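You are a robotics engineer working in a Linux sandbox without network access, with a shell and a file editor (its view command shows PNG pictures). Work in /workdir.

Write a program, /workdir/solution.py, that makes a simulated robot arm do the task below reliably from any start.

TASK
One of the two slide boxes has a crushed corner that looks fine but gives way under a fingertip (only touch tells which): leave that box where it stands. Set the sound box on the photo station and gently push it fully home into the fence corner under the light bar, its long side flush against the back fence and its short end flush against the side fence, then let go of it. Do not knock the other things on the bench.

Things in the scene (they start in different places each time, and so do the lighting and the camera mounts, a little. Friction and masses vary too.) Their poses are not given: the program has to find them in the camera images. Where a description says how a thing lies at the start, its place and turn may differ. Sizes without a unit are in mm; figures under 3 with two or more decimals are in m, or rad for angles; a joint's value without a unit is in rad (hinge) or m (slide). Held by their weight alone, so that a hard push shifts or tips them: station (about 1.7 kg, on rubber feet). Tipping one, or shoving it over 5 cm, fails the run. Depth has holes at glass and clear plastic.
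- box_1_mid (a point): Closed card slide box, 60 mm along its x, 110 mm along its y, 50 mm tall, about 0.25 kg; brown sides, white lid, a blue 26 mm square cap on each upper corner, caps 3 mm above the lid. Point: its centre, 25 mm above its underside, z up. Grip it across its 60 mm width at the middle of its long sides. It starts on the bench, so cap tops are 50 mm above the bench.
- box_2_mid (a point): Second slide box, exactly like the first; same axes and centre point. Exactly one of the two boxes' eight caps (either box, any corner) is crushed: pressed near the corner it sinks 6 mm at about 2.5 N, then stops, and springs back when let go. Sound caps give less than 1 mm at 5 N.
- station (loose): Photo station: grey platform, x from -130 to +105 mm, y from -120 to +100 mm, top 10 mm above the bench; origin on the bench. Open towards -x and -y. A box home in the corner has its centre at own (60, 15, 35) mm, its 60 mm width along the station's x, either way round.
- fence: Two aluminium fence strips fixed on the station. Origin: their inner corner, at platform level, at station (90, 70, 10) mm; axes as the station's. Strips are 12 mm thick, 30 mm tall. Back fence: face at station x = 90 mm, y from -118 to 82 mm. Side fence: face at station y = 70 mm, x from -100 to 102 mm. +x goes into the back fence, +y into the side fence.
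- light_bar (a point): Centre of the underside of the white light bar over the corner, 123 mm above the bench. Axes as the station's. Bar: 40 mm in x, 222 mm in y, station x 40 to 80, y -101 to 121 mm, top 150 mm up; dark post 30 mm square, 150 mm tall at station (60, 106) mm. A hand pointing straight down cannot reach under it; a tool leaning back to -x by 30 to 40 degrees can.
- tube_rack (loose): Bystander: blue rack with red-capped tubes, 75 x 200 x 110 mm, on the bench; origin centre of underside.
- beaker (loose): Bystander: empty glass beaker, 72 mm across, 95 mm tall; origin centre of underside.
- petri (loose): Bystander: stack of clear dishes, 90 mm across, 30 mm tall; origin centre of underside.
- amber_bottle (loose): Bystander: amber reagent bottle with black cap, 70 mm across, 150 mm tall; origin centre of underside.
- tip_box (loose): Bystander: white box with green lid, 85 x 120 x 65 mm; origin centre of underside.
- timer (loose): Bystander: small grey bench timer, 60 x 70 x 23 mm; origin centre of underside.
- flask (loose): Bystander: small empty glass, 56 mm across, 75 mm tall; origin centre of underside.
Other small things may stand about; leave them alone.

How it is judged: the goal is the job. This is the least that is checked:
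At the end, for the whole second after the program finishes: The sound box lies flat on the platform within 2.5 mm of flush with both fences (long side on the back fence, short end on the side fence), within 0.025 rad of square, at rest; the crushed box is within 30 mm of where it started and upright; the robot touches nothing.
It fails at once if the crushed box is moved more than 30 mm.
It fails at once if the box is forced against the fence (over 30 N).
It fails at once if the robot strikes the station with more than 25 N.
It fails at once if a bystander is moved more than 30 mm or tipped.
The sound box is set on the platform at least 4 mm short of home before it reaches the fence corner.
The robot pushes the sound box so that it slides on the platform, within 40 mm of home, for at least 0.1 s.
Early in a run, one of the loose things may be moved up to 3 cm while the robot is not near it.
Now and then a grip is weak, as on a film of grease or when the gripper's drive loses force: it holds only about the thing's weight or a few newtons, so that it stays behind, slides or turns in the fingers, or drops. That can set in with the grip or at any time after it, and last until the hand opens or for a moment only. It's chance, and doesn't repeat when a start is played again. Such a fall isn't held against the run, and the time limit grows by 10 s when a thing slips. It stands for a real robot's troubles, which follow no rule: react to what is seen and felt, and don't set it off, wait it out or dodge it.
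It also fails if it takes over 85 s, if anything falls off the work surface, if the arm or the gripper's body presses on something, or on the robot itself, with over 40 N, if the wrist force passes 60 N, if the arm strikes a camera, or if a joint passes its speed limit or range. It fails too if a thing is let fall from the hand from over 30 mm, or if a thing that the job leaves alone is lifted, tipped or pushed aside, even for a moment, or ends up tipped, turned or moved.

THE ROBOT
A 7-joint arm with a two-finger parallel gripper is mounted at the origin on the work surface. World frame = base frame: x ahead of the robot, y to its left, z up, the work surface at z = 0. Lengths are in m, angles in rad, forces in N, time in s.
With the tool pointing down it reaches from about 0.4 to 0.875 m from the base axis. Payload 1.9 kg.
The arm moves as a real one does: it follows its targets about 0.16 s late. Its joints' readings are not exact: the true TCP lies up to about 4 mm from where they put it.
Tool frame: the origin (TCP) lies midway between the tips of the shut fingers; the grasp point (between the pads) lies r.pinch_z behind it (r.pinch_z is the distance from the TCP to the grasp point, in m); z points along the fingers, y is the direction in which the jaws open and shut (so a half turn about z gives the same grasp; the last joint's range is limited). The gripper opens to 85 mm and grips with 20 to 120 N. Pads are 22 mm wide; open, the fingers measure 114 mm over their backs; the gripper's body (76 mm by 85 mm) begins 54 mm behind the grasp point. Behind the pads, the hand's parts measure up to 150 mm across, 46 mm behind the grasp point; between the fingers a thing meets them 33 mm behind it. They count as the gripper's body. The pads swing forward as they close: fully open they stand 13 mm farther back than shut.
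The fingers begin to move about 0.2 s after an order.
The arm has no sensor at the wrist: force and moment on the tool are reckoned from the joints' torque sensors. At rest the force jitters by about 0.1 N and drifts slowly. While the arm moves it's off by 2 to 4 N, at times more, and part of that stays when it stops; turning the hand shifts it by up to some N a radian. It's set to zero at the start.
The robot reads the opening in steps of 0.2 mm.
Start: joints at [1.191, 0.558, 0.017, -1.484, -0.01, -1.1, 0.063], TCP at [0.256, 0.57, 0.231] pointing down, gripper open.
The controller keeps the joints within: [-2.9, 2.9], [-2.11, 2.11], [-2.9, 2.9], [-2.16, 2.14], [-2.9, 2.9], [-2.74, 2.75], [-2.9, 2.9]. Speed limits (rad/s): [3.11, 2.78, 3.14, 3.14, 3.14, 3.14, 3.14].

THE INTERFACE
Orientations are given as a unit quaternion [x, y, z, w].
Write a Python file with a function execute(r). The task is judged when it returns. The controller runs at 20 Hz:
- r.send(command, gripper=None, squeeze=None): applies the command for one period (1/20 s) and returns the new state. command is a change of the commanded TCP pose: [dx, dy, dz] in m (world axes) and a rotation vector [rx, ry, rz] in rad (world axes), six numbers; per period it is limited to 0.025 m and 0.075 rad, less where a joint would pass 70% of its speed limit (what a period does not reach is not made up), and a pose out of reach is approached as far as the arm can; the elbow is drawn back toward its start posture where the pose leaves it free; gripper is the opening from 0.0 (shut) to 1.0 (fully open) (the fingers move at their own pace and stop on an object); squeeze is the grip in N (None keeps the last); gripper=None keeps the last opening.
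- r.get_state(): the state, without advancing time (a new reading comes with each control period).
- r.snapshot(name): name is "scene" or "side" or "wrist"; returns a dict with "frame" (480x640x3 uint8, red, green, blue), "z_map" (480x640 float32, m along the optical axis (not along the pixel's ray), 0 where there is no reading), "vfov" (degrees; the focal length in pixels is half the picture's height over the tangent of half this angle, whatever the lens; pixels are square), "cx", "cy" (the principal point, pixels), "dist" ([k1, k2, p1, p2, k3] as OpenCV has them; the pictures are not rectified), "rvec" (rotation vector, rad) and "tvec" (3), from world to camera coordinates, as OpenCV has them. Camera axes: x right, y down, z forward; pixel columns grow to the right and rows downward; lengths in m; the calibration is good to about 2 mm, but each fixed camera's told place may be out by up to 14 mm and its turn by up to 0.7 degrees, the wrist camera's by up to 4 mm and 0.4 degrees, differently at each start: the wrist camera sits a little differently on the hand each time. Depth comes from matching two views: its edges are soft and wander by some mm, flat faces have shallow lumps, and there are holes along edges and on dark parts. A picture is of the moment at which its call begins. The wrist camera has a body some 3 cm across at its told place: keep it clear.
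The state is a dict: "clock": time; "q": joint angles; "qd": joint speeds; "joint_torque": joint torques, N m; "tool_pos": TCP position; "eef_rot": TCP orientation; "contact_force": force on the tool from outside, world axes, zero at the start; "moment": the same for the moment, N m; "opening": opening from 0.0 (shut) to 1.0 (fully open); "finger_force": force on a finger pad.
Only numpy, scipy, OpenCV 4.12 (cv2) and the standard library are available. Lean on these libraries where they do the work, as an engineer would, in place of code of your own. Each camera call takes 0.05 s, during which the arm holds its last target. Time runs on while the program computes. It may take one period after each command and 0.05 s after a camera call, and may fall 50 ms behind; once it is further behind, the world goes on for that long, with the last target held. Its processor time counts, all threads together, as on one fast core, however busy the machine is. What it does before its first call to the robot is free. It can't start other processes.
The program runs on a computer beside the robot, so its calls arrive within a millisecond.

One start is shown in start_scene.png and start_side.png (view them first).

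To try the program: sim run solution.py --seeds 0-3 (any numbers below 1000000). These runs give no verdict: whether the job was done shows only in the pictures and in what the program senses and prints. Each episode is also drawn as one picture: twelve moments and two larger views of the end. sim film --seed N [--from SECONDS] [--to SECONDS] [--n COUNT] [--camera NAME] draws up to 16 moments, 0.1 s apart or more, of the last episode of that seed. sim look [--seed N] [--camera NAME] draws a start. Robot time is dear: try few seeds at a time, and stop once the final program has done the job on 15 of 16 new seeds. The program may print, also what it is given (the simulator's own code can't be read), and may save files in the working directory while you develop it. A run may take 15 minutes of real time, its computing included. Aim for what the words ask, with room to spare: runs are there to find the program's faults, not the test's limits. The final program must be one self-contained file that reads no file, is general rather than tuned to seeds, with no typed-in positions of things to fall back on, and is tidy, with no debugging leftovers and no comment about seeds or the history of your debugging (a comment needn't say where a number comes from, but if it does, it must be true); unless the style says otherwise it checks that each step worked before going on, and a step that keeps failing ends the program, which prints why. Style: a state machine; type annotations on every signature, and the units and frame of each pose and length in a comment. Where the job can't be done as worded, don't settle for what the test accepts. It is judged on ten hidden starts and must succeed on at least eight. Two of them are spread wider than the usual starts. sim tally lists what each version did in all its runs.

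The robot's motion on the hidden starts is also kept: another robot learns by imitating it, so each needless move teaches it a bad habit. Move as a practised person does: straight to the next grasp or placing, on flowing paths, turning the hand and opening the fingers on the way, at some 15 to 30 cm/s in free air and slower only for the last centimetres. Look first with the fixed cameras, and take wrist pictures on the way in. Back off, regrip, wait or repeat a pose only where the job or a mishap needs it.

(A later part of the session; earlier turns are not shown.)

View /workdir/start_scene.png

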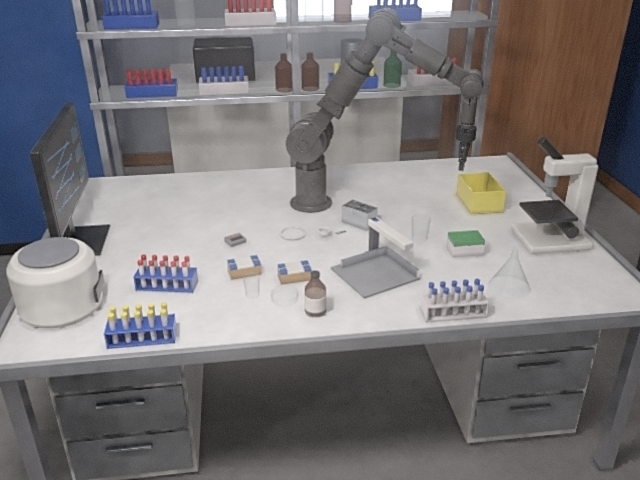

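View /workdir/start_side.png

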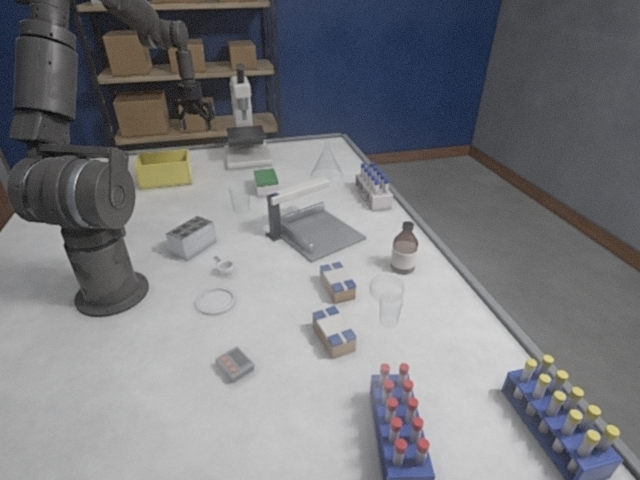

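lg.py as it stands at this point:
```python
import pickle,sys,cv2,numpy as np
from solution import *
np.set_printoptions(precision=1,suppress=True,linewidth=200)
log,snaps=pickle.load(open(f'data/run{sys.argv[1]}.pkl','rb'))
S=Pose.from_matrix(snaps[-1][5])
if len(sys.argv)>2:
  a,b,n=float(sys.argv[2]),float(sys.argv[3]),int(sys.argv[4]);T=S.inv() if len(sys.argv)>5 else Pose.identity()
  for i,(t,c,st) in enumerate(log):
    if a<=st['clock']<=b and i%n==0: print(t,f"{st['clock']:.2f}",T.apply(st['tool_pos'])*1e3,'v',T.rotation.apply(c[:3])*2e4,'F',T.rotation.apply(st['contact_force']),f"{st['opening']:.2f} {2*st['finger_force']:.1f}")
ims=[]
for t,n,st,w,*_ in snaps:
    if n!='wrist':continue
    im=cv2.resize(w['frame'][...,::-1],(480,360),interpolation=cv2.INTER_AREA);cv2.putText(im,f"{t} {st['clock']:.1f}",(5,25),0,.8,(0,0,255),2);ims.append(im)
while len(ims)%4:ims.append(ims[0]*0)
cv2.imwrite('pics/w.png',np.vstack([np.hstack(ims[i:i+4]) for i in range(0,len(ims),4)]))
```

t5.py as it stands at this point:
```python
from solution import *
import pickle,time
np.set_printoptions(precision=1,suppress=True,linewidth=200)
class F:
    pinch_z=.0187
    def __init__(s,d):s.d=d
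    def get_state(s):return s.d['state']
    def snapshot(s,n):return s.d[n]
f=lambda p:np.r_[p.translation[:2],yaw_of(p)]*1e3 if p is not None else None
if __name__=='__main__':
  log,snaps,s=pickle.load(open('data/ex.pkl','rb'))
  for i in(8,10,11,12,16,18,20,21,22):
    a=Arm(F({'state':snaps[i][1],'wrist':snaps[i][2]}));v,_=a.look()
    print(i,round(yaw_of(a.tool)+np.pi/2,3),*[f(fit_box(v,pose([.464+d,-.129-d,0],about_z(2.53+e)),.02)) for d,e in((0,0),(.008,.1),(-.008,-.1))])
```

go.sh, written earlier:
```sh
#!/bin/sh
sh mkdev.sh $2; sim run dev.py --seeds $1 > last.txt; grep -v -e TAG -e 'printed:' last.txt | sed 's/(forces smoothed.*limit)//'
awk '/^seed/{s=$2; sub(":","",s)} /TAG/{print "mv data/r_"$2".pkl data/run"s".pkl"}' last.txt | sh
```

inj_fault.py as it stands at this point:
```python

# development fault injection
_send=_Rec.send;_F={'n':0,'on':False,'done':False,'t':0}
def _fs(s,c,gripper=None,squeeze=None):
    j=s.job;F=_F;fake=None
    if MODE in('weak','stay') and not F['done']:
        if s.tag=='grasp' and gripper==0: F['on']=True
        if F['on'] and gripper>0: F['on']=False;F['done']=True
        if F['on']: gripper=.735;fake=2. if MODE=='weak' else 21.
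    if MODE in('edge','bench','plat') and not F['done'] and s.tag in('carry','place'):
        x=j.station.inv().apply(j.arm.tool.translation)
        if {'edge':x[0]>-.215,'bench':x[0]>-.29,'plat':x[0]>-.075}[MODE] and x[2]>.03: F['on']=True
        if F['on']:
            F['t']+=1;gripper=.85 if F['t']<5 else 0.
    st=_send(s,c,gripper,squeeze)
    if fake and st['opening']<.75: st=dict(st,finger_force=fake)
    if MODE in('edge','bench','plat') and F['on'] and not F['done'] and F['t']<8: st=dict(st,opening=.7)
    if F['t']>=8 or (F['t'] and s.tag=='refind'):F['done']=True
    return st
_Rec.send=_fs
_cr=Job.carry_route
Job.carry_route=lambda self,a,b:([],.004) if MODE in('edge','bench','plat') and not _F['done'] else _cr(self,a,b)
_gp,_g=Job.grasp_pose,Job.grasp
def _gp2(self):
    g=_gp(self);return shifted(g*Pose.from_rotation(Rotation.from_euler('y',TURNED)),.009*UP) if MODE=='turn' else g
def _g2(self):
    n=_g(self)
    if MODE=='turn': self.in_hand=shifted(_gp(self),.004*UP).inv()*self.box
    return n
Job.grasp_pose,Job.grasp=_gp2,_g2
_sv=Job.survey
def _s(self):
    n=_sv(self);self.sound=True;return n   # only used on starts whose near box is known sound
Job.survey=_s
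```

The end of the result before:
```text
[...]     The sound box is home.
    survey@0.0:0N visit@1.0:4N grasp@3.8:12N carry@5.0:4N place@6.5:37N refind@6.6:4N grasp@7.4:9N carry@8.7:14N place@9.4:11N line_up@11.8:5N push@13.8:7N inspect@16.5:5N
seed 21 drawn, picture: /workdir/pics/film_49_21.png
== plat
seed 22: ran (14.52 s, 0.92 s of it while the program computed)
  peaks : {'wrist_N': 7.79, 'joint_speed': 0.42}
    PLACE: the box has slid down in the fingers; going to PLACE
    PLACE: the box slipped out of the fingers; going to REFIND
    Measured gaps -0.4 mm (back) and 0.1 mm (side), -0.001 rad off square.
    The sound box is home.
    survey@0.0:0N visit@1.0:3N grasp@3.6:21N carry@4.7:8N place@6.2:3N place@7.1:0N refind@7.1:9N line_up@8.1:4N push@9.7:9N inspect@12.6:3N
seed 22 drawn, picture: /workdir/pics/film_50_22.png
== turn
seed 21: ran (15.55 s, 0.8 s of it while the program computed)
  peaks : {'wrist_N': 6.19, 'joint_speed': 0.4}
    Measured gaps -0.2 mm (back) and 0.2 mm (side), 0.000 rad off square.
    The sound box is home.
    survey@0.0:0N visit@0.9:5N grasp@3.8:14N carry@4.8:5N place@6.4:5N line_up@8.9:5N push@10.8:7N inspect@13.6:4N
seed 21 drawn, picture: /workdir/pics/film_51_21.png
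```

```bash
cd /workdir; t(){ (cat inj_fault.py; echo "MODE='$1';TURNED=${3:-0}") > inj.py; echo "== $1"; sh go.sh $2 inj.py | grep -v '^1 run'; }
sed -i "s/'edge':x\[0\]>-.215/'edge':x[0]>-.21/; s/(\[\],.004)/([],.007)/" inj_fault.py; t edge 21; python3 lg.py 21 6.1 7.0 1 s; python3 -c "
from t5 import *
print([(x[0],round(tilt_of(Pose.from_matrix(x[4])),2)) for x in pickle.load(open('data/run21.pkl','rb'))[1]])"; sed -n '/^class Arm/,$p' solution.py | head -330
```

```bash
cd /workdir; sed -n 1,75p solution.py; sed -n '/^class Arm/,$p' solution.py | tail -n +331
```

View /workdir/pics/w.png

```text
== edge
seed 21: ran (18.21 s, 0.81 s of it while the program computed)
  peaks : {'wrist_N': 8.31, 'joint_speed': 0.39}
    PLACE: the box slipped out of the fingers; going to REFIND
    Measured gaps 0.1 mm (back) and 0.1 mm (side), -0.001 rad off square.
    The sound box is home.
    survey@0.0:0N visit@0.9:4N grasp@3.8:11N carry@4.9:5N place@6.4:3N refind@6.6:4N grasp@7.2:8N carry@8.6:13N place@9.3:8N line_up@11.5:5N push@13.5:8N inspect@16.2:5N
seed 21 drawn, picture: /workdir/pics/film_52_21.png
carry 6.11 [-205.5  -13.2   51.6] v [234.9  55.4  -6.7] F [-2.7  0.2 -2. ] 0.70 104.4
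carry 6.16 [-193.8  -10.5   51.3] v [234.9  55.4  -6.7] F [-2.1  0.4 -3.1] 0.70 104.4
carry 6.21 [-182.    -7.8   51. ] v [234.9  55.4  -6.7] F [-2.6  0.2 -1.5] 0.70 104.4
carry 6.26 [-170.3   -5.1   50.6] v [234.9  55.4  -6.7] F [-4.  -1.1 -1.7] 0.70 104.4
carry 6.31 [-158.6   -2.4   50.3] v [234.9  55.4  -6.7] F [-3.2 -0.2 -2.6] 0.70 104.4
carry 6.36 [-146.9    0.2   50. ] v [234.9  55.4  -6.7] F [-2.5 -3.1 -0.4] 0.76 0.0
carry 6.41 [-135.2    2.8   49.8] v [226.4  53.4  -6.5] F [-2.4 -0.7  0. ] 0.84 0.0
place 6.51 [-113.     7.9   49.2] v [ -0.   -0.  225.9] F [-0.5 -1.9 -0.6] 0.85 0.0
place 6.56 [-105.1    9.4   50. ] v [ -0.   -0.  225.9] F [-0.6 -1.1 -2.8] 0.78 0.0
refind 6.61 [-100.7   10.7   53.4] v [-0. -0. 45.] F [-1.7 -0.2 -1.2] 0.70 0.1
refind 6.66 [-99.3  12.8  58.9] v [-0. -0. 90.] F [-1.7 -0.8  1. ] 0.61 0.0
refind 6.71 [-98.3  14.1  64.8] v [ -0.  -0. 135.] F [-0.6 -0.   1. ] 0.52 0.0
refind 6.76 [-96.9  15.3  70.5] v [-42.6  11.3 126.1] F [-1.   0.4 -1. ] 0.43 0.0
refind 6.81 [-95.7  15.   76.6] v [-84.5  22.3 113.8] F [-0.9 -0.2 -0.3] 0.50 0.0
refind 6.86 [-95.8  14.5  82.7] v [-121.2   32.    99.4] F [-0.3 -1.7 -1.1] 0.59 0.0
refind 6.91 [-98.2  14.3  88.7] v [-121.2   32.    99.4] F [-1.1 -1.4  0.4] 0.67 0.0
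refind 6.96 [-102.1   14.9   94.3] v [-121.2   32.    99.4] F [-1.2 -1.2 -0.7] 0.76 0.0
[('survey', 0.0), ('survey', 0.0), ('visit', 0.0), ('grasp', 0.01), ('carry', 0.0), ('place', 0.0), ('refind', 0.06), ('grasp', 0.19), ('carry', 0.19), ('place', 0.19), ('place', 0.14), ('place', 0.04), ('push', 0.0), ('push', 0.0), ('inspect', 0.0), ('end', 0.0), ('end', 0.0)]
class Arm:
    """Smooth, force-guarded motion of the commanded tool pose."""

    def __init__(self, robot: Any) -> None:
        self.robot = robot
        self.state = robot.get_state()
        self.target = self.tool       # commanded tool pose
        self.velocity = np.zeros(3)   # m/s, world frame
        self.spin = np.zeros(3)       # rad/s, world frame
        self.opening = 1.0
        self.squeeze = CLOSE_GRIP

    @property
    def tool(self) -> Pose:
        """The measured tool pose."""
        return pose(self.state["tool_pos"], Rotation.from_quat(self.state["eef_rot"]))

    @property
    def force(self) -> Array:
        """Force on the tool, N, world frame."""
        return np.asarray(self.state["contact_force"])

    @property
    def touch(self) -> float:
        """Force on both pads together, N."""
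        return 2 * self.state["finger_force"]

    def lost_box(self) -> bool:
        return not HELD[0] < self.state["opening"] < HELD[1]

    def step(self, velocity: Array, spin: Array = np.zeros(3)) -> None:
        """Move for one period (m/s and rad/s, world frame), staying within the arm's reach."""
        goal = within_reach(pose(self.target.translation + velocity * DT,
                                 Rotation.from_rotvec(spin * DT) * self.target.rotation))
        command = np.r_[goal.translation - self.target.translation, spin * DT]
        self.state = self.robot.send(command, gripper=self.opening, squeeze=self.squeeze)
        self.target, self.velocity, self.spin = goal, velocity, spin

    def hold(self, until: Callable[[], bool], timeout: float) -> bool:
        """Keep the target until the condition holds; False after `timeout` (s)."""
        for _ in range(round(timeout / DT)):
            if until():
                return True
            self.step(np.zeros(3))
        return until()

    def halt(self, recoil: Array = np.zeros(3)) -> None:
        """Stop the lagging arm at once, and order it back by `recoil` (m, world frame)."""
        heading = self.velocity / max(np.linalg.norm(self.velocity), 1e-9)
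        lead = max(0.0, (self.target.translation - self.tool.translation) @ heading)  # m
        back = recoil - heading * lead
        periods = int(np.linalg.norm(back) / 0.02) + 1
        for _ in range(periods):
            self.step(back / periods / DT)
        self.velocity = np.zeros(3)

    def feel(self, heading: Array, free: float, limit: float, creep: float,
             felt: Callable[[], bool], drift: Array = np.zeros(3)) -> bool:
        """Move along `heading` (world frame) until `felt`; False after `limit` (m).

        Slows to `creep` (m/s) over the first `free` (m), and adds `drift` (m/s, world frame).
        """
        gone = 0.0  # m
        while gone < limit:
            pace = min(creep + 5.0 * max(free - gone, 0.0), SLIDE,
                       max(self.velocity @ heading, 0.0) + ACCEL * DT)
            self.step(pace * heading + drift)
            gone += pace * DT
            if felt():
                return True
        return False

    def glide(self, goal: Pose, via: Sequence[Array] = (), speed: float = TRAVEL,
              early: float = 0.0, until: Callable[[], bool] = lambda: False,
              retry: Optional[State] = None) -> None:
        """Flow to the tool pose `goal`, rounding the corners `via` (m, world frame).

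        Returns still moving when `early` (s) of cruising are left or `until` holds, so that
        the next move carries on without a stop. A bump fails the step, towards `retry`.
        """
        stops, forces = [*via, goal.translation], deque([np.linalg.norm(self.force)], maxlen=8)
        deadline = self.state["clock"] + 10.0
        while not until():
            route = [within_reach(pose(stop, self.target.rotation)).translation for stop in stops]
            route[-1] = within_reach(goal).translation
            here, pace = self.target.translation, np.linalg.norm(self.velocity)
            corner = 0.002 + pace * DT + pace ** 2 / (2.5 * ACCEL)  # m
            while len(route) > 1 and np.linalg.norm(route[0] - here) < corner:
                del route[0], stops[0]
            legs = np.linalg.norm(np.diff([here, *route], axis=0), axis=1) + 1e-9
            twist = (goal.rotation * self.target.rotation.inv()).as_rotvec()
            length, angle = legs.sum(), np.linalg.norm(twist) + 1e-9
            cruise = max(length / speed, angle / TURN)  # s
            if cruise < early or (length < 2e-4 and angle < 1e-3):
                return
            braking = np.sqrt(max(length / ACCEL, angle / TURN_ACCEL) / 1.3)  # s
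            rate = 1 / max(cruise, braking, DT)
            wanted = (route[0] - here) / legs[0] * length * rate
            self.step(self.velocity + capped(wanted - self.velocity, ACCEL * DT),
                      self.spin + capped(twist * rate - self.spin, TURN_ACCEL * DT))
            forces.append(np.linalg.norm(self.force))
            if forces[-1] > min(forces) + BUMP_FORCE and self.force @ self.velocity < 0:
                self.halt()
                raise StepFailed("the hand bumped into something", retry)
            if self.state["clock"] > deadline:
                raise StepFailed("the hand does not get to its goal", retry)

    def look(self) -> tuple[View, Pose]:
        """A wrist view without the hand in it, and the tool pose it was taken from."""
        self.state = self.robot.get_state()
        tool = self.tool
        view = view_of(self.robot.snapshot("wrist"), 2)
        x, y, z = tool.inv().apply(view.points).T  # m, tool frame
        jaw = 0.0425 * self.state["opening"] - 0.005
        fingers = (abs(x) < np.where(z < -0.03, 0.027, 0.017)) & (abs(y) > jaw) & (z < 0.006)
        hand = (fingers & (abs(y) < jaw + 0.025 - z)) | ((abs(x) < 0.05) & (z < -0.05))
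        return view.where(~(hand & (abs(y) < 0.085))), tool


# ----------------------------------------------------------- state machine

class Job:
    """One method per state; each returns the next state or raises StepFailed."""

    def __init__(self, robot: Any) -> None:
        self.robot = robot
        self.arm = Arm(robot)
        self.box = self.other = self.station = Pose.identity()  # world poses, set by the survey
        self.obstacles = np.empty((0, 3))  # m, world frame: points on the bystanders
        self.registered = False            # the survey is matched to the wrist camera
        self.sound = False                 # self.box is known to be the sound one
        self.cap_height: Optional[float] = None  # m, world z of cap tops as felt
        self.in_hand = Pose.identity()     # box pose in the tool frame
        self.failures: Counter[State] = Counter()

    def run(self) -> None:
        state = State.SURVEY
        while state is not State.DONE:
            try:
                state = getattr(self, state.name.lower())()
            except StepFailed as failure:
                self.failures[state] += 1
                if failure.retry is None or self.failures[state] > MAX_FAILURES:
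                    print(f"Giving up in {state.name}: {failure}")
                    return
                print(f"{state.name}: {failure}; going to {failure.retry.name}")
                state = failure.retry
        print("The sound box is home.")

    # Helpers

    def clear_height(self, start: Array, end: Array, radius: float) -> float:
        """World z (m) of the tallest thing within `radius` (m) of a move (m, world frame)."""
        lid = np.array(list(product(*np.linspace(*BOX[0, :, :2], 5).T, [BOX_TOP])))
        points = np.vstack([self.obstacles, self.other.apply(lid)])
        offsets, line = points[:, :2] - start[:2], (end - start)[:2]
        along = np.clip(offsets @ line / max(line @ line, 1e-9), 0.0, 1.0)
        reach = np.where(along > 0, radius, 0.7 * radius)
        near = np.linalg.norm(offsets - np.outer(along, line), axis=1) < reach
        return float(points[near, 2].max(initial=0.0))

    def carry_route(self, start: Array, end: Array) -> tuple[list[Array], float]:
        """The shortest way over or round the things between two places (m, world frame).

        Returns the bend to make, if any (m, world frame), and the world z (m) to be cleared.
        """
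        line = (end - start) * [1, 1, 0]
        across = np.cross(UP, line) / max(np.linalg.norm(line), 1e-9)
        bends = [start + share * line + aside * across for share, aside
                 in product((0.35, 0.65), (-0.15, -0.1, -0.05, 0.05, 0.1, 0.15))]
        routes = [[]] + [[bend] for bend in bends if 0.45 < np.hypot(*bend[:2]) < 0.8
                         and self.station.inv().apply(bend)[0] < STATION[0, 0, 0]]
        heights, costs = [], []
        for route in routes:
            legs = list(zip([start, *route], [*route, end]))
            heights.append(max(0.035, *(self.clear_height(a, b, 0.1) for a, b in legs)))
            costs.append(sum(np.linalg.norm(b - a) for a, b in legs) + 2 * heights[-1])
        best = int(np.argmin(costs))
        return routes[best], heights[best]

    def spot_box(self, radius: float) -> Optional[Pose]:
        """Search a wrist view for the box within `radius` (m) of where it was last known."""
        view, _ = self.arm.look()
        centre = self.box.translation[:2]
        view = view.where(view.points[:, 2] > 0.02)
        view = view.where(~inside(view.points, self.other, BOX, 0.004))
        rough = search_box(view, centre + np.array([[-1], [1]]) * (radius + 0.075), 0.02)
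        found = None if rough is None else fit_box(view, rough, 0.018)
        if found is None or np.linalg.norm(found.translation[:2] - centre) > radius:
            return None
        return facing(found, yaw_of(self.box))

    def check_hold(self) -> None:
        """If the box has gone, pull up before the closing fingers can come down on it."""
        if self.arm.lost_box():
            self.box = self.arm.tool * self.in_hand
            self.arm.opening = WIDE
            if self.arm.velocity[2] < 0:
                self.arm.velocity = self.arm.velocity * UP
                self.arm.halt(0.02 * UP)
            raise StepFailed("the box slipped out of the fingers", State.REFIND)

    def track_held_box(self) -> View:
        """Measure where the box sits in the hand; returns the wrist view used."""
        self.check_hold()
        view, tool = self.arm.look()
        box = fit_box(view, tool * self.in_hand, 0.03)
        self.box = tool * self.in_hand if box is None else box
        self.in_hand = tool.inv() * self.box
        return view

    def track_station(self, view: View, slack: float) -> bool:
        """Refit the station, which may be `slack` (m) off; False if it is not made out."""
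        rest = view.where(~inside(view.points, self.box, BOX, 0.005))
        station = fit_station(rest, self.station, slack)
        if station is not None:
            self.station = station
        return station is not None

    def box_on_station(self, slack: float) -> Optional[Pose]:
        """The box's pose in the station frame, from one view; it may be `slack` (m) off."""
        view, _ = self.arm.look()
        raised = view.where(view.points[:, 2] > self.station.translation[2] + 0.02)
        box = fit_box(raised.where(~inside(raised.points, self.station, STATION[1:], 0.004)),
                      self.box, slack)
        if box is None:
            return None
        self.box = facing(box, yaw_of(self.station))
        return self.station.inv() * self.box if self.track_station(view, 0.012) else None

    def press_poses(self) -> list[Pose]:
        """Tool poses that put the shut tips' lowest point on each cap, in pressing order."""
        box = upright(self.box)
        spots = box.apply([[*(PRESS_POINT * signs), BOX_TOP]
                           for signs in ((1, 1), (1, -1), (-1, -1), (-1, 1))])
        axis = np.cross(UP, box.translation) / np.hypot(*box.translation[:2])

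        def poses(lean: float) -> list[Pose]:
            hand = Rotation.from_rotvec(lean * axis) * hand_down(yaw_of(box) - np.pi / 2)
            slope = hand.as_matrix()[2, :2]
            low_edge = hand.apply([*(-TIP_HALF * np.clip(8 * slope, -0.8, 0.8)), 0.0])
            low_edge[2] = -TIP_HALF @ abs(slope)
            return [pose(spot - low_edge, hand) for spot in spots]

        return poses(least_lean(poses))

    def grasp_pose(self) -> Pose:
        """Tool pose for the grasp, leaning mostly along the box if reach calls for it."""
        box = self.box if tilt_of(self.box) > LEVEL else upright(self.box)
        outward = box.rotation.inv().apply(box.translation) / np.hypot(*box.translation[:2])
        set_down = self.station * Pose.from_translation(SET_DOWN)

        def poses(lean: float) -> list[Pose]:
            hand = Rotation.from_rotvec([lean, 0.15 * lean * outward[0], 0]) * hand_down(-np.pi / 2)
            grip = pose(GRASP_HEIGHT * UP + hand.apply(self.robot.pinch_z * UP), hand)  # box frame
            return [box * grip, set_down * grip]

        return poses(least_lean(poses))[0]

    def place_pose(self) -> Pose:
        """Tool pose at which the held box meets the platform, as level as reach allows."""
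        def poses(lean: float) -> list[Pose]:
            box = pose(SET_DOWN, Rotation.from_euler("x", lean))  # station frame
            box = shifted(box, (SET_DOWN[2] - underside(box)) * UP)
            return [self.station * box * self.in_hand.inv()]

        return poses(least_lean(poses))[0]

    def push_pose(self, x: float, y: float) -> Pose:
        """Tool pose with the pushing edges at (x, y) (m, station frame).

        The hand leans back only as it nears the light bar, so that it stays over the platform.
        """
        def rolled(roll: float, edge_x: float, edge_y: float) -> Pose:
            lean = np.interp(edge_x, *PUSH_LEAN)
            hand = Rotation.from_euler("XY", [roll, -lean]) * hand_down(0.0)
            edge = pose([edge_x, edge_y, PUSH_HEIGHT + 0.02 * np.sin(roll)], hand)
            return self.station * edge * Pose.from_translation(-PUSH_EDGE)

        stages = (*PUSH_LEAN[0], HOME[0] - BOX_HALF_WIDTH)  # m, station x
        return rolled(least_lean(lambda roll: [rolled(roll, at, HOME[1]) for at in stages]), x, y)

    def edge(self, tool: Pose) -> Array:
        """Where a tool pose puts the pushing edges, m, station frame."""
        return (self.station.inv() * tool).apply(PUSH_EDGE)

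    def handy(self, box: Pose) -> Pose:
        """The box's pose, turned the way round that asks the least of the wrist."""
        x, y, _ = box.translation
        if np.hypot(x, y) < SPAN[0] + 0.045:  # the hand may have to lean, camera side out
            return facing(box, np.arctan2(y, x) + np.pi / 2)
        return facing(box, yaw_of(self.station))

    def blocked(self, heading: Array, force: float) -> Callable[[], bool]:
        """A test for the fingers meeting over `force` (N) along `heading` (world frame)."""
        arm, idle = self.arm, self.arm.force
        return lambda: max(arm.touch, (idle - arm.force) @ heading - FORCE_ERROR) > force

    def follow_fingers(self) -> None:
        """Expect the box just ahead of the pushing fingertips, along the side fence."""
        x = self.edge(self.arm.tool)[0] + BOX_HALF_WIDTH
        self.box = self.station * Pose.from_translation([x, *HOME[1:]])

    def adopt(self, box: Pose) -> State:
        """Take on the box's pose from the wrist camera; the first one corrects the survey."""
        if not self.registered:
            offset = box.translation - self.box.translation  # m, world frame
            if np.linalg.norm(offset) > 0.022:  # more than a camera's error: the box has moved
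                offset *= UP
            self.station, self.other = shifted(self.station, offset), shifted(self.other, offset)
            self.obstacles = self.obstacles + offset
            self.registered = True
        self.box = box
        return State.GRASP if self.sound else State.PROBE

    def press(self, height: float, doubt: float) -> tuple[float, bool]:
        """Press the cap that the TCP should meet at `height` +- `doubt` (m, world z).

        Returns the TCP's world z (m) at first touch, and whether the cap gave way.
        """
        arm = self.arm
        firm, touches = self.blocked(-UP, FIRM_FORCE), []

        def decided() -> bool:
            if arm.touch > 0.15 or firm():
                touches.append(arm.tool.translation[2])
            return firm() or (bool(touches) and touches[0] - touches[-1] > SOFT_SINK)

        above = arm.target.translation[2] - height  # m
        felt = arm.feel(-UP, above - doubt, above + doubt + 0.008, TOUCH_DOWN, decided)
```

```text
"""Find the sound slide box by touch, set it on the photo station and push it home.

Units are m, rad, N and s throughout. A Pose maps a body's frame to the world frame
unless a comment says otherwise. Frames:
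  world    the robot's base, z up, the bench at z = 0
  tool     origin at the TCP, z along the fingers, y across the jaws, camera towards +x
  box      origin at the centre of the underside, x across the width, z up
  station  origin on the bench, +x into the back fence, +y into the side fence
"""
from collections import Counter, deque
from enum import Enum, auto
from functools import lru_cache
from itertools import product
from typing import Any, Callable, NamedTuple, Optional, Sequence

import cv2
import numpy as np
from scipy.spatial.transform import RigidTransform as Pose
from scipy.spatial.transform import Rotation

Array = np.ndarray
UP = np.array([0.0, 0.0, 1.0])

# Solids are lists of cuboids: (low corner, high corner), m, in the solid's own frame.
BOX = np.array([[[-30, -55, 0], [30, 55, 50]]]) / 1000
STATION = np.array([[[-130, -120, 0], [105, 100, 10]],      # platform
                    [[90, -118, 10], [102, 82, 40]],        # back fence
                    [[-100, 70, 10], [102, 82, 40]],        # side fence
                    [[40, -101, 123], [80, 121, 150]],      # light bar
                    [[45, 91, 0], [75, 121, 150]]]) / 1000  # post
STATION_ENVELOPE = np.array([[STATION[:, 0].min(0), STATION[:, 1].max(0)]])
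BOX_TOP, LID_TOP, CAP_SIZE = 0.050, 0.047, 0.026  # m, box frame
BOX_HALF_WIDTH, BOX_HALF_LENGTH = 0.030, 0.055    # m, box frame
HOME = np.array([0.060, 0.015, 0.010])            # m, station frame: box origin when home
SET_DOWN = np.array([-0.060, 0.003, 0.010])       # m, station frame: upright hand clears the bar
LEVEL = 0.05                                      # rad: a box tilted less than this lies flat
HOME_TOLERANCE, SQUARE_TOLERANCE = 0.0018, 0.02   # m, rad

# Arm and hand; lengths in m along each link.
SHOULDER = np.array([0.0, 0.0, 0.3014])           # m, world frame
UPPER_ARM, FOREARM, WRIST_OFFSET, HAND = 0.5098, 0.3956, 0.054, 0.3224
SPAN = (0.443, 0.895)                             # m, shoulder-to-wrist range the elbow allows
TIP_HALF = np.array([0.011, 0.007])               # m, tool x and y: half size of the shut tips
SHUT, PUSH_OPENING, WIDE = 0.0, 0.55, 1.0         # shares of the full opening
HELD = (0.64, 0.76)                               # range of the opening with the box in hand
FINGER_DELAY = 0.2                                # s from an order until the fingers move
CLOSE_GRIP, CARRY_GRIP = 20.0, 40.0               # N

# Motion.
DT = 0.05                                         # s, control period
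TRAVEL, NEAR, SLIDE = 0.27, 0.16, 0.08            # m/s: in free air, close to things, pushing
TOUCH_DOWN, TOUCH_FENCE = 0.004, 0.007            # m/s at contact; the arm is stiffest vertically
HUG = 0.009                                       # m/s, station y: keeps the box on the side fence
TURN = 1.2                                        # rad/s
ACCEL, TURN_ACCEL = 0.9, 4.5                      # m/s^2, rad/s^2
FORCE_ERROR = 5.0                                 # N, of the arm's force reading in motion
BUMP_FORCE = 12.0                                 # N, rise that stops a free move
PRESS_POINT = np.array([0.021, 0.047])            # m, box frame: where a cap is pressed
FIRM_FORCE, SOFT_SINK = 3.2, 0.0025               # N, m: whichever comes first ends a press
GRASP_HEIGHT = 0.032                              # m, box frame: height of the grasp point
PUSH_LEAN = ((-0.105, 0.015), (0.21, 0.65))       # at these station x (m), these leans (rad) to -x
PUSH_EDGE = np.array([0.011, 0.0, -0.003])        # m, tool frame: between the tips' pushing edges
PUSH_HEIGHT = 0.033                               # m, station z of the pushing edges
STANDOFF = np.array([-0.046, -0.008])             # m, station xy: box to those edges before a push
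SEAT_FORCE = 4.5                                  # N on the fingertips: the box is at the fence
MAX_FAILURES = 3

# Top-down search grid, world frame.
CELL = 0.004                                      # m
BENCH = np.array([[0.2, -0.65], [1.0, 0.65]])     # m, low and high xy of the space within reach


class State(Enum):
    SURVEY = auto()
    VISIT = auto()
        arm.halt(0.011 * UP)
        if not (felt and arm.hold(lambda: arm.touch < 0.6, 1.0)):
            raise StepFailed("the fingertips missed the cap", State.REFIND)
        return touches[0], touches[0] - touches[-1] > 0.7 * SOFT_SINK

    # States

    def survey(self) -> State:
        """Find the station, the boxes and the bystanders with the fixed cameras."""
        side, scene = self.robot.snapshot("side"), self.robot.snapshot("scene")
        view = levelled(view_of(side, 1))
        rough = search_station(view)
        station = None if rough is None else fit_station(view, rough, 0.015)
        if station is None:
            raise StepFailed("the station is not to be seen", State.SURVEY)
        view = view.where((view.points[:, 2] > 0.02) & (view.points[:, 2] < 0.18))
        view = view.where(~inside(view.points, station, STATION[1:], 0.012))
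        boxes = []
        for _ in range(2):
            rough = search_box(view, BENCH)
            if rough is None:
                raise StepFailed("two boxes are not to be seen", State.SURVEY)
            fitted = fit_box(view, rough, 0.01, may_tilt=False)
            boxes.append(rough if fitted is None else fitted)
            view = view.where(~inside(view.points, boxes[-1], BOX, 0.015))
        hand = self.arm.tool.translation
        self.box, self.other = sorted(boxes, key=lambda b: np.linalg.norm(b.translation - hand))
        self.station = station
        points = np.vstack([view.points[view.points[:, 2] > 0.03], glass_points(side, scene)])
        points = np.unique((points / 0.008).round(), axis=0) * 0.008
        self.obstacles = points[~inside(points, station, STATION_ENVELOPE, 0.015)]
        return State.VISIT

    def visit(self) -> State:
        """Fly to the box and pin it down with the wrist camera on the way in."""
        arm = self.arm
        self.box = self.handy(self.box)
        arm.opening = WIDE if self.sound else SHUT
        hand = (self.grasp_pose() if self.sound else self.press_poses()[0]).rotation
        spot = np.zeros(2) if self.sound else 0.7 * PRESS_POINT  # m, box frame
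        start, end = arm.target.translation, self.box.apply([*spot, 0.105])  # m, world frame
        height = self.clear_height(start, end, 0.08) + 0.03  # m, world z
        if start[2] > 0.18:  # stay above the light bar until close to the box
            via = [np.r_[(end + capped(start - end, 0.11))[:2], max(height, 0.18)]]
        else:
            via = [np.r_[spot[:2], height] for spot in (start, end) if spot[2] < height]
        arm.glide(pose(end, hand), via, early=0.06)
        box = self.spot_box(0.07)
        if box is None:
            raise StepFailed("the box is not where it was seen", State.REFIND)
        return self.adopt(box)

    def probe(self) -> State:
        """Press the box's caps in turn. Four firm ones clear it; a soft one clears the other."""
        arm = self.arm
        arm.glide(shifted(self.press_poses()[0], 0.022 * UP), speed=NEAR, early=0.08,
                  retry=State.REFIND)
        box = fit_box(arm.look()[0], self.box, 0.012)
        if box is None:
            raise StepFailed("the box is no longer under the hand", State.REFIND)
        self.box = box
        seen_height = box.translation[2] + BOX_TOP  # m, world z
        for number, cap in enumerate(self.press_poses()):
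            if self.cap_height is None:
                height, doubt = (seen_height + BOX_TOP) / 2, 0.0055  # m
            else:
                height, doubt = self.cap_height, 0.001 if number else 0.003
            cap = shifted(cap, (height - seen_height) * UP)
            arm.glide(shifted(cap, (doubt + 0.012) * UP), speed=NEAR, retry=State.REFIND)
            touched, soft = self.press(cap.translation[2], doubt)
            self.cap_height = height + touched - cap.translation[2]
            if soft:
                print(f"Cap {number + 1} of the first box gave way: the other box is sound.")
                self.box, self.other, self.sound = self.other, self.box, True
                return State.VISIT
        print("All four caps of the first box are firm: it is sound.")
        self.sound = True
        return State.GRASP

    def grasp(self) -> State:
        """Come down over the box with open fingers and grip it across its width."""
        arm = self.arm
        arm.opening, arm.squeeze = WIDE, CLOSE_GRIP
        above = shifted(self.grasp_pose(), 0.06 * UP)
        way = above.translation - arm.target.translation  # m, world frame
        if np.hypot(*way[:2]) > 0.008 or way[2] < 0:  # else the fingers straddle the box already
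            arm.glide(above, speed=NEAR, early=0.05, retry=State.REFIND)
        if not arm.hold(lambda: arm.state["opening"] > 0.8, 1.5):
            raise StepFailed("the fingers do not open")
        box = fit_box(arm.look()[0], self.box, 0.02)
        if box is None:
            raise StepFailed("the box is not under the open hand", State.REFIND)
        self.box = box
        grip = self.grasp_pose()
        entry = shifted(grip, box.rotation.apply(0.036 * UP))

        def centred() -> bool:
            return all(abs((grip.inv() * tool).translation[1]) < 0.004
                       for tool in (arm.tool, arm.target))

        arm.glide(entry, speed=NEAR, until=centred, retry=State.REFIND)
        if not arm.hold(centred, 1.0):
            raise StepFailed("the fingers are not lined up with the box", State.REFIND)
        arm.glide(grip, speed=NEAR, early=0.02, retry=State.REFIND)
        arm.opening = SHUT
        arm.glide(grip, speed=NEAR, retry=State.REFIND)
        arm.hold(lambda: False, FINGER_DELAY)
        arm.step(0.004 * UP / DT)  # give way to the pads, which swing forward as they close
        if not arm.hold(lambda: not arm.lost_box() and arm.touch > CLOSE_GRIP, 0.35):
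            raise StepFailed("the fingers got no firm hold",
                             State.REFIND if arm.lost_box() else State.GRASP)
        self.in_hand = arm.tool.inv() * self.box
        return State.CARRY

    def carry(self) -> State:
        """Lift the box, see that it comes along, and take it over the platform."""
        arm = self.arm
        start, grip, rest = arm.tool.translation, self.in_hand, underside(self.box)
        end = self.place_pose()
        bends, tallest = self.carry_route(start, end.translation)
        lifted = shifted(arm.target, (tallest + 0.022 - rest) * UP)
        arm.glide(lifted, speed=NEAR, until=lambda: arm.tool.translation[2] > start[2] + 0.002)
        arm.squeeze = CARRY_GRIP
        arm.glide(lifted, speed=NEAR, until=lambda: arm.tool.translation[2] > start[2] + 0.012)
        self.track_held_box()
        sag = self.in_hand.translation[2] - grip.translation[2]  # m, tool z
        if sag > 0.007 and underside(self.box) < rest + 0.008:
            arm.opening = WIDE
            arm.halt()
            raise StepFailed("the box stayed behind", State.GRASP)
        *via, over = (np.r_[spot[:2], lifted.translation[2]]
                      for spot in (start, *bends, end.translation))
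        arm.glide(pose(over, end.rotation), via, early=0.15, until=arm.lost_box,
                  retry=State.PLACE)
        return State.PLACE

    def place(self) -> State:
        """Lower the box on the platform, short of both fences, and let go."""
        arm = self.arm
        self.track_station(self.track_held_box(), 0.05)
        arm.glide(shifted(self.place_pose(), 0.036 * UP), speed=NEAR, early=0.03,
                  until=arm.lost_box, retry=State.PLACE)
        if not self.track_station(self.track_held_box(), 0.04):
            raise StepFailed("the station cannot be made out", State.PLACE)
        arm.glide(shifted(self.place_pose(), 0.014 * UP), speed=SLIDE, until=arm.lost_box,
                  retry=State.PLACE)
        self.track_held_box()
        drop = arm.target.translation[2] - self.place_pose().translation[2]  # m, world z
        if drop < 0.004:
            arm.halt(0.01 * UP)
            raise StepFailed("the box has slid down in the fingers", State.PLACE)
        weights = [arm.force[2]]  # N, world z

        def landed() -> bool:
            weights.append(arm.force[2])
            return arm.lost_box() or weights[-1] > np.median(weights[-12:]) + 4.0

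        arm.feel(-UP, drop - 0.002, drop + 0.006, TOUCH_DOWN, landed)
        self.check_hold()
        self.box = arm.tool * self.in_hand
        arm.opening, arm.squeeze = WIDE, CLOSE_GRIP
        arm.halt(0.007 * UP)
        if not arm.hold(lambda: arm.state["opening"] > HELD[1] - 0.03, 1.5):
            raise StepFailed("the fingers do not open")
        return State.LINE_UP

    def line_up(self) -> State:
        """Swing the hand off the box and down behind it, fingers side by side."""
        arm = self.arm
        behind = self.push_pose(*((self.station.inv() * self.box).translation[:2] + STANDOFF))
        clear = self.box.translation[2] + BOX_TOP + 0.016  # m, world z
        arm.glide(shifted(arm.target, max(clear - arm.target.translation[2], 0) * UP), early=0.04)
        above = shifted(behind, (clear - behind.translation[2]) * UP)
        arm.glide(above, early=0.9)
        arm.opening = PUSH_OPENING
        arm.glide(above, early=0.2)
        arm.glide(behind, speed=NEAR, early=0.02, retry=State.REFIND)
        return State.PUSH

    def push(self) -> State:
        """Slide the box slantwise to the side fence and along it up to the back fence."""
        arm = self.arm
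        box = self.box_on_station(0.02)
        if box is None or tilt_of(box) > LEVEL:
            raise StepFailed("the box is not lying flat on the platform", State.REFIND)
        ahead, sideways, _ = self.station.rotation.as_matrix().T
        gap = HOME - box.translation                     # m, station frame
        home_x, doubt = HOME[0] - BOX_HALF_WIDTH, 0.005  # m, station x of the edges at the end
        if gap[0] > 0.05:
            slant = self.push_pose(home_x - 0.012, self.edge(arm.target)[1] + gap[1] + 0.005)
            arm.glide(slant, speed=SLIDE, early=0.2, until=self.blocked(ahead, 2 * SEAT_FORCE),
                      retry=State.INSPECT)
            self.follow_fingers()
            tool, box = arm.tool, self.box_on_station(0.015)
            if box is not None:
                home_x, doubt = self.edge(tool)[0] + HOME[0] - box.translation[0], 0.0015
        left = home_x - self.edge(arm.target)[0]  # m
        arm.feel(ahead, left - doubt, left + doubt + 0.008, TOUCH_FENCE,
                 self.blocked(ahead, SEAT_FORCE), HUG * sideways)
        arm.halt(-0.003 * ahead)
        self.follow_fingers()
        return State.INSPECT

    def inspect(self) -> State:
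        """Draw the fingers back and see whether the box is flush with both fences."""
        arm = self.arm
        away = self.station.rotation.apply([-0.04, 0.0, 0.0])  # m, world frame
        arm.glide(shifted(arm.target, away), speed=NEAR)
        arm.hold(lambda: np.linalg.norm(arm.tool.translation - arm.target.translation) < 0.008, 0.5)
        box = self.box_on_station(0.015)
        if box is None:
            raise StepFailed("the box cannot be made out on the station", State.INSPECT)
        back, side, _ = HOME - box.translation  # m, station frame
        report = (f"gaps {back * 1000:.1f} mm (back) and {side * 1000:.1f} mm (side), "
                  f"{yaw_of(box):.3f} rad off square")
        if back > HOME_TOLERANCE or abs(yaw_of(box)) > SQUARE_TOLERANCE:
            raise StepFailed(report, State.SQUARE_UP)
        if side > HOME_TOLERANCE:
            raise StepFailed(report, State.NUDGE)
        print(f"Measured {report}.")
        return State.DONE

    def nudge(self) -> State:
        """Close a gap to the side fence by pushing the box's free end with shut fingers."""
        arm = self.arm
        x, y, _ = (self.station.inv() * self.box).translation  # m, station frame
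        near_x, end_y, gap = x - BOX_HALF_WIDTH, y - BOX_HALF_LENGTH, HOME[1] - y
        beside = self.push_pose(near_x + 0.019, end_y - 0.028)
        corner = self.push_pose(near_x - 0.020, end_y - 0.028)
        arm.opening = SHUT
        arm.glide(beside, [corner.translation], SLIDE)
        sideways = self.station.rotation.apply([0.0, 1.0, 0.0])
        arm.feel(sideways, gap + 0.012, gap + 0.028, TOUCH_FENCE, self.blocked(sideways, 3.0))
        arm.halt(-0.003 * sideways)
        self.box = shifted(self.box, gap * sideways)
        arm.glide(corner, [beside.translation], SLIDE, early=0.1)
        return State.SQUARE_UP

    def square_up(self) -> State:
        """Bring the fingers behind the middle of the box for another push."""
        spot = (self.station.inv() * self.box).translation[:2] + STANDOFF  # m, station frame
        self.arm.opening = PUSH_OPENING
        self.arm.glide(self.push_pose(*spot), speed=NEAR)
        return State.PUSH

    def refind(self) -> State:
        """After a mishap: let go, rise, and find where the box has come to rest."""
        arm = self.arm
        arm.opening, arm.squeeze = WIDE if self.sound else SHUT, CLOSE_GRIP
        arm.hold(lambda: arm.touch == 0, 0.6)
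        box = upright(self.box)
        height = 0.12 + 0.04 * self.failures[State.REFIND]  # m
        spot = self.station.inv().apply(box.apply([0.0, 0.02, 0.0]))  # m, station frame
        here = self.station.inv().apply(arm.target.translation)       # m, station frame
        if here[0] > SET_DOWN[0] + 0.01:  # back out from under the light bar first
            here[0] = SET_DOWN[0]
        via = self.station.apply([here, [*here[:2], max(here[2], 0.09)]])
        end = self.station.apply([min(spot[0], SET_DOWN[0]), spot[1], max(here[2], height)])
        arm.glide(pose(end, hand_down(yaw_of(box) - np.pi / 2)), via, NEAR)
        box = self.spot_box(0.14)
        if box is None or tilt_of(box) > 0.6:
            raise StepFailed("the box is not to be seen upright", State.REFIND)
        on_station = self.station.inv() * facing(box, yaw_of(self.station))
        back, side, below = HOME - on_station.translation  # m, station frame
        if (tilt_of(box) < LEVEL and abs(below) < 0.004 and abs(yaw_of(on_station)) < 0.3
                and back < 0.14 and side < 0.035):
            self.box = box
            return State.LINE_UP
        if on_station.translation[0] > SET_DOWN[0] + 0.02:
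            raise StepFailed("the box lies askew, too near the light bar to be gripped")
        return self.adopt(self.handy(box))


def execute(r: Any) -> None:
    Job(r).run()
```

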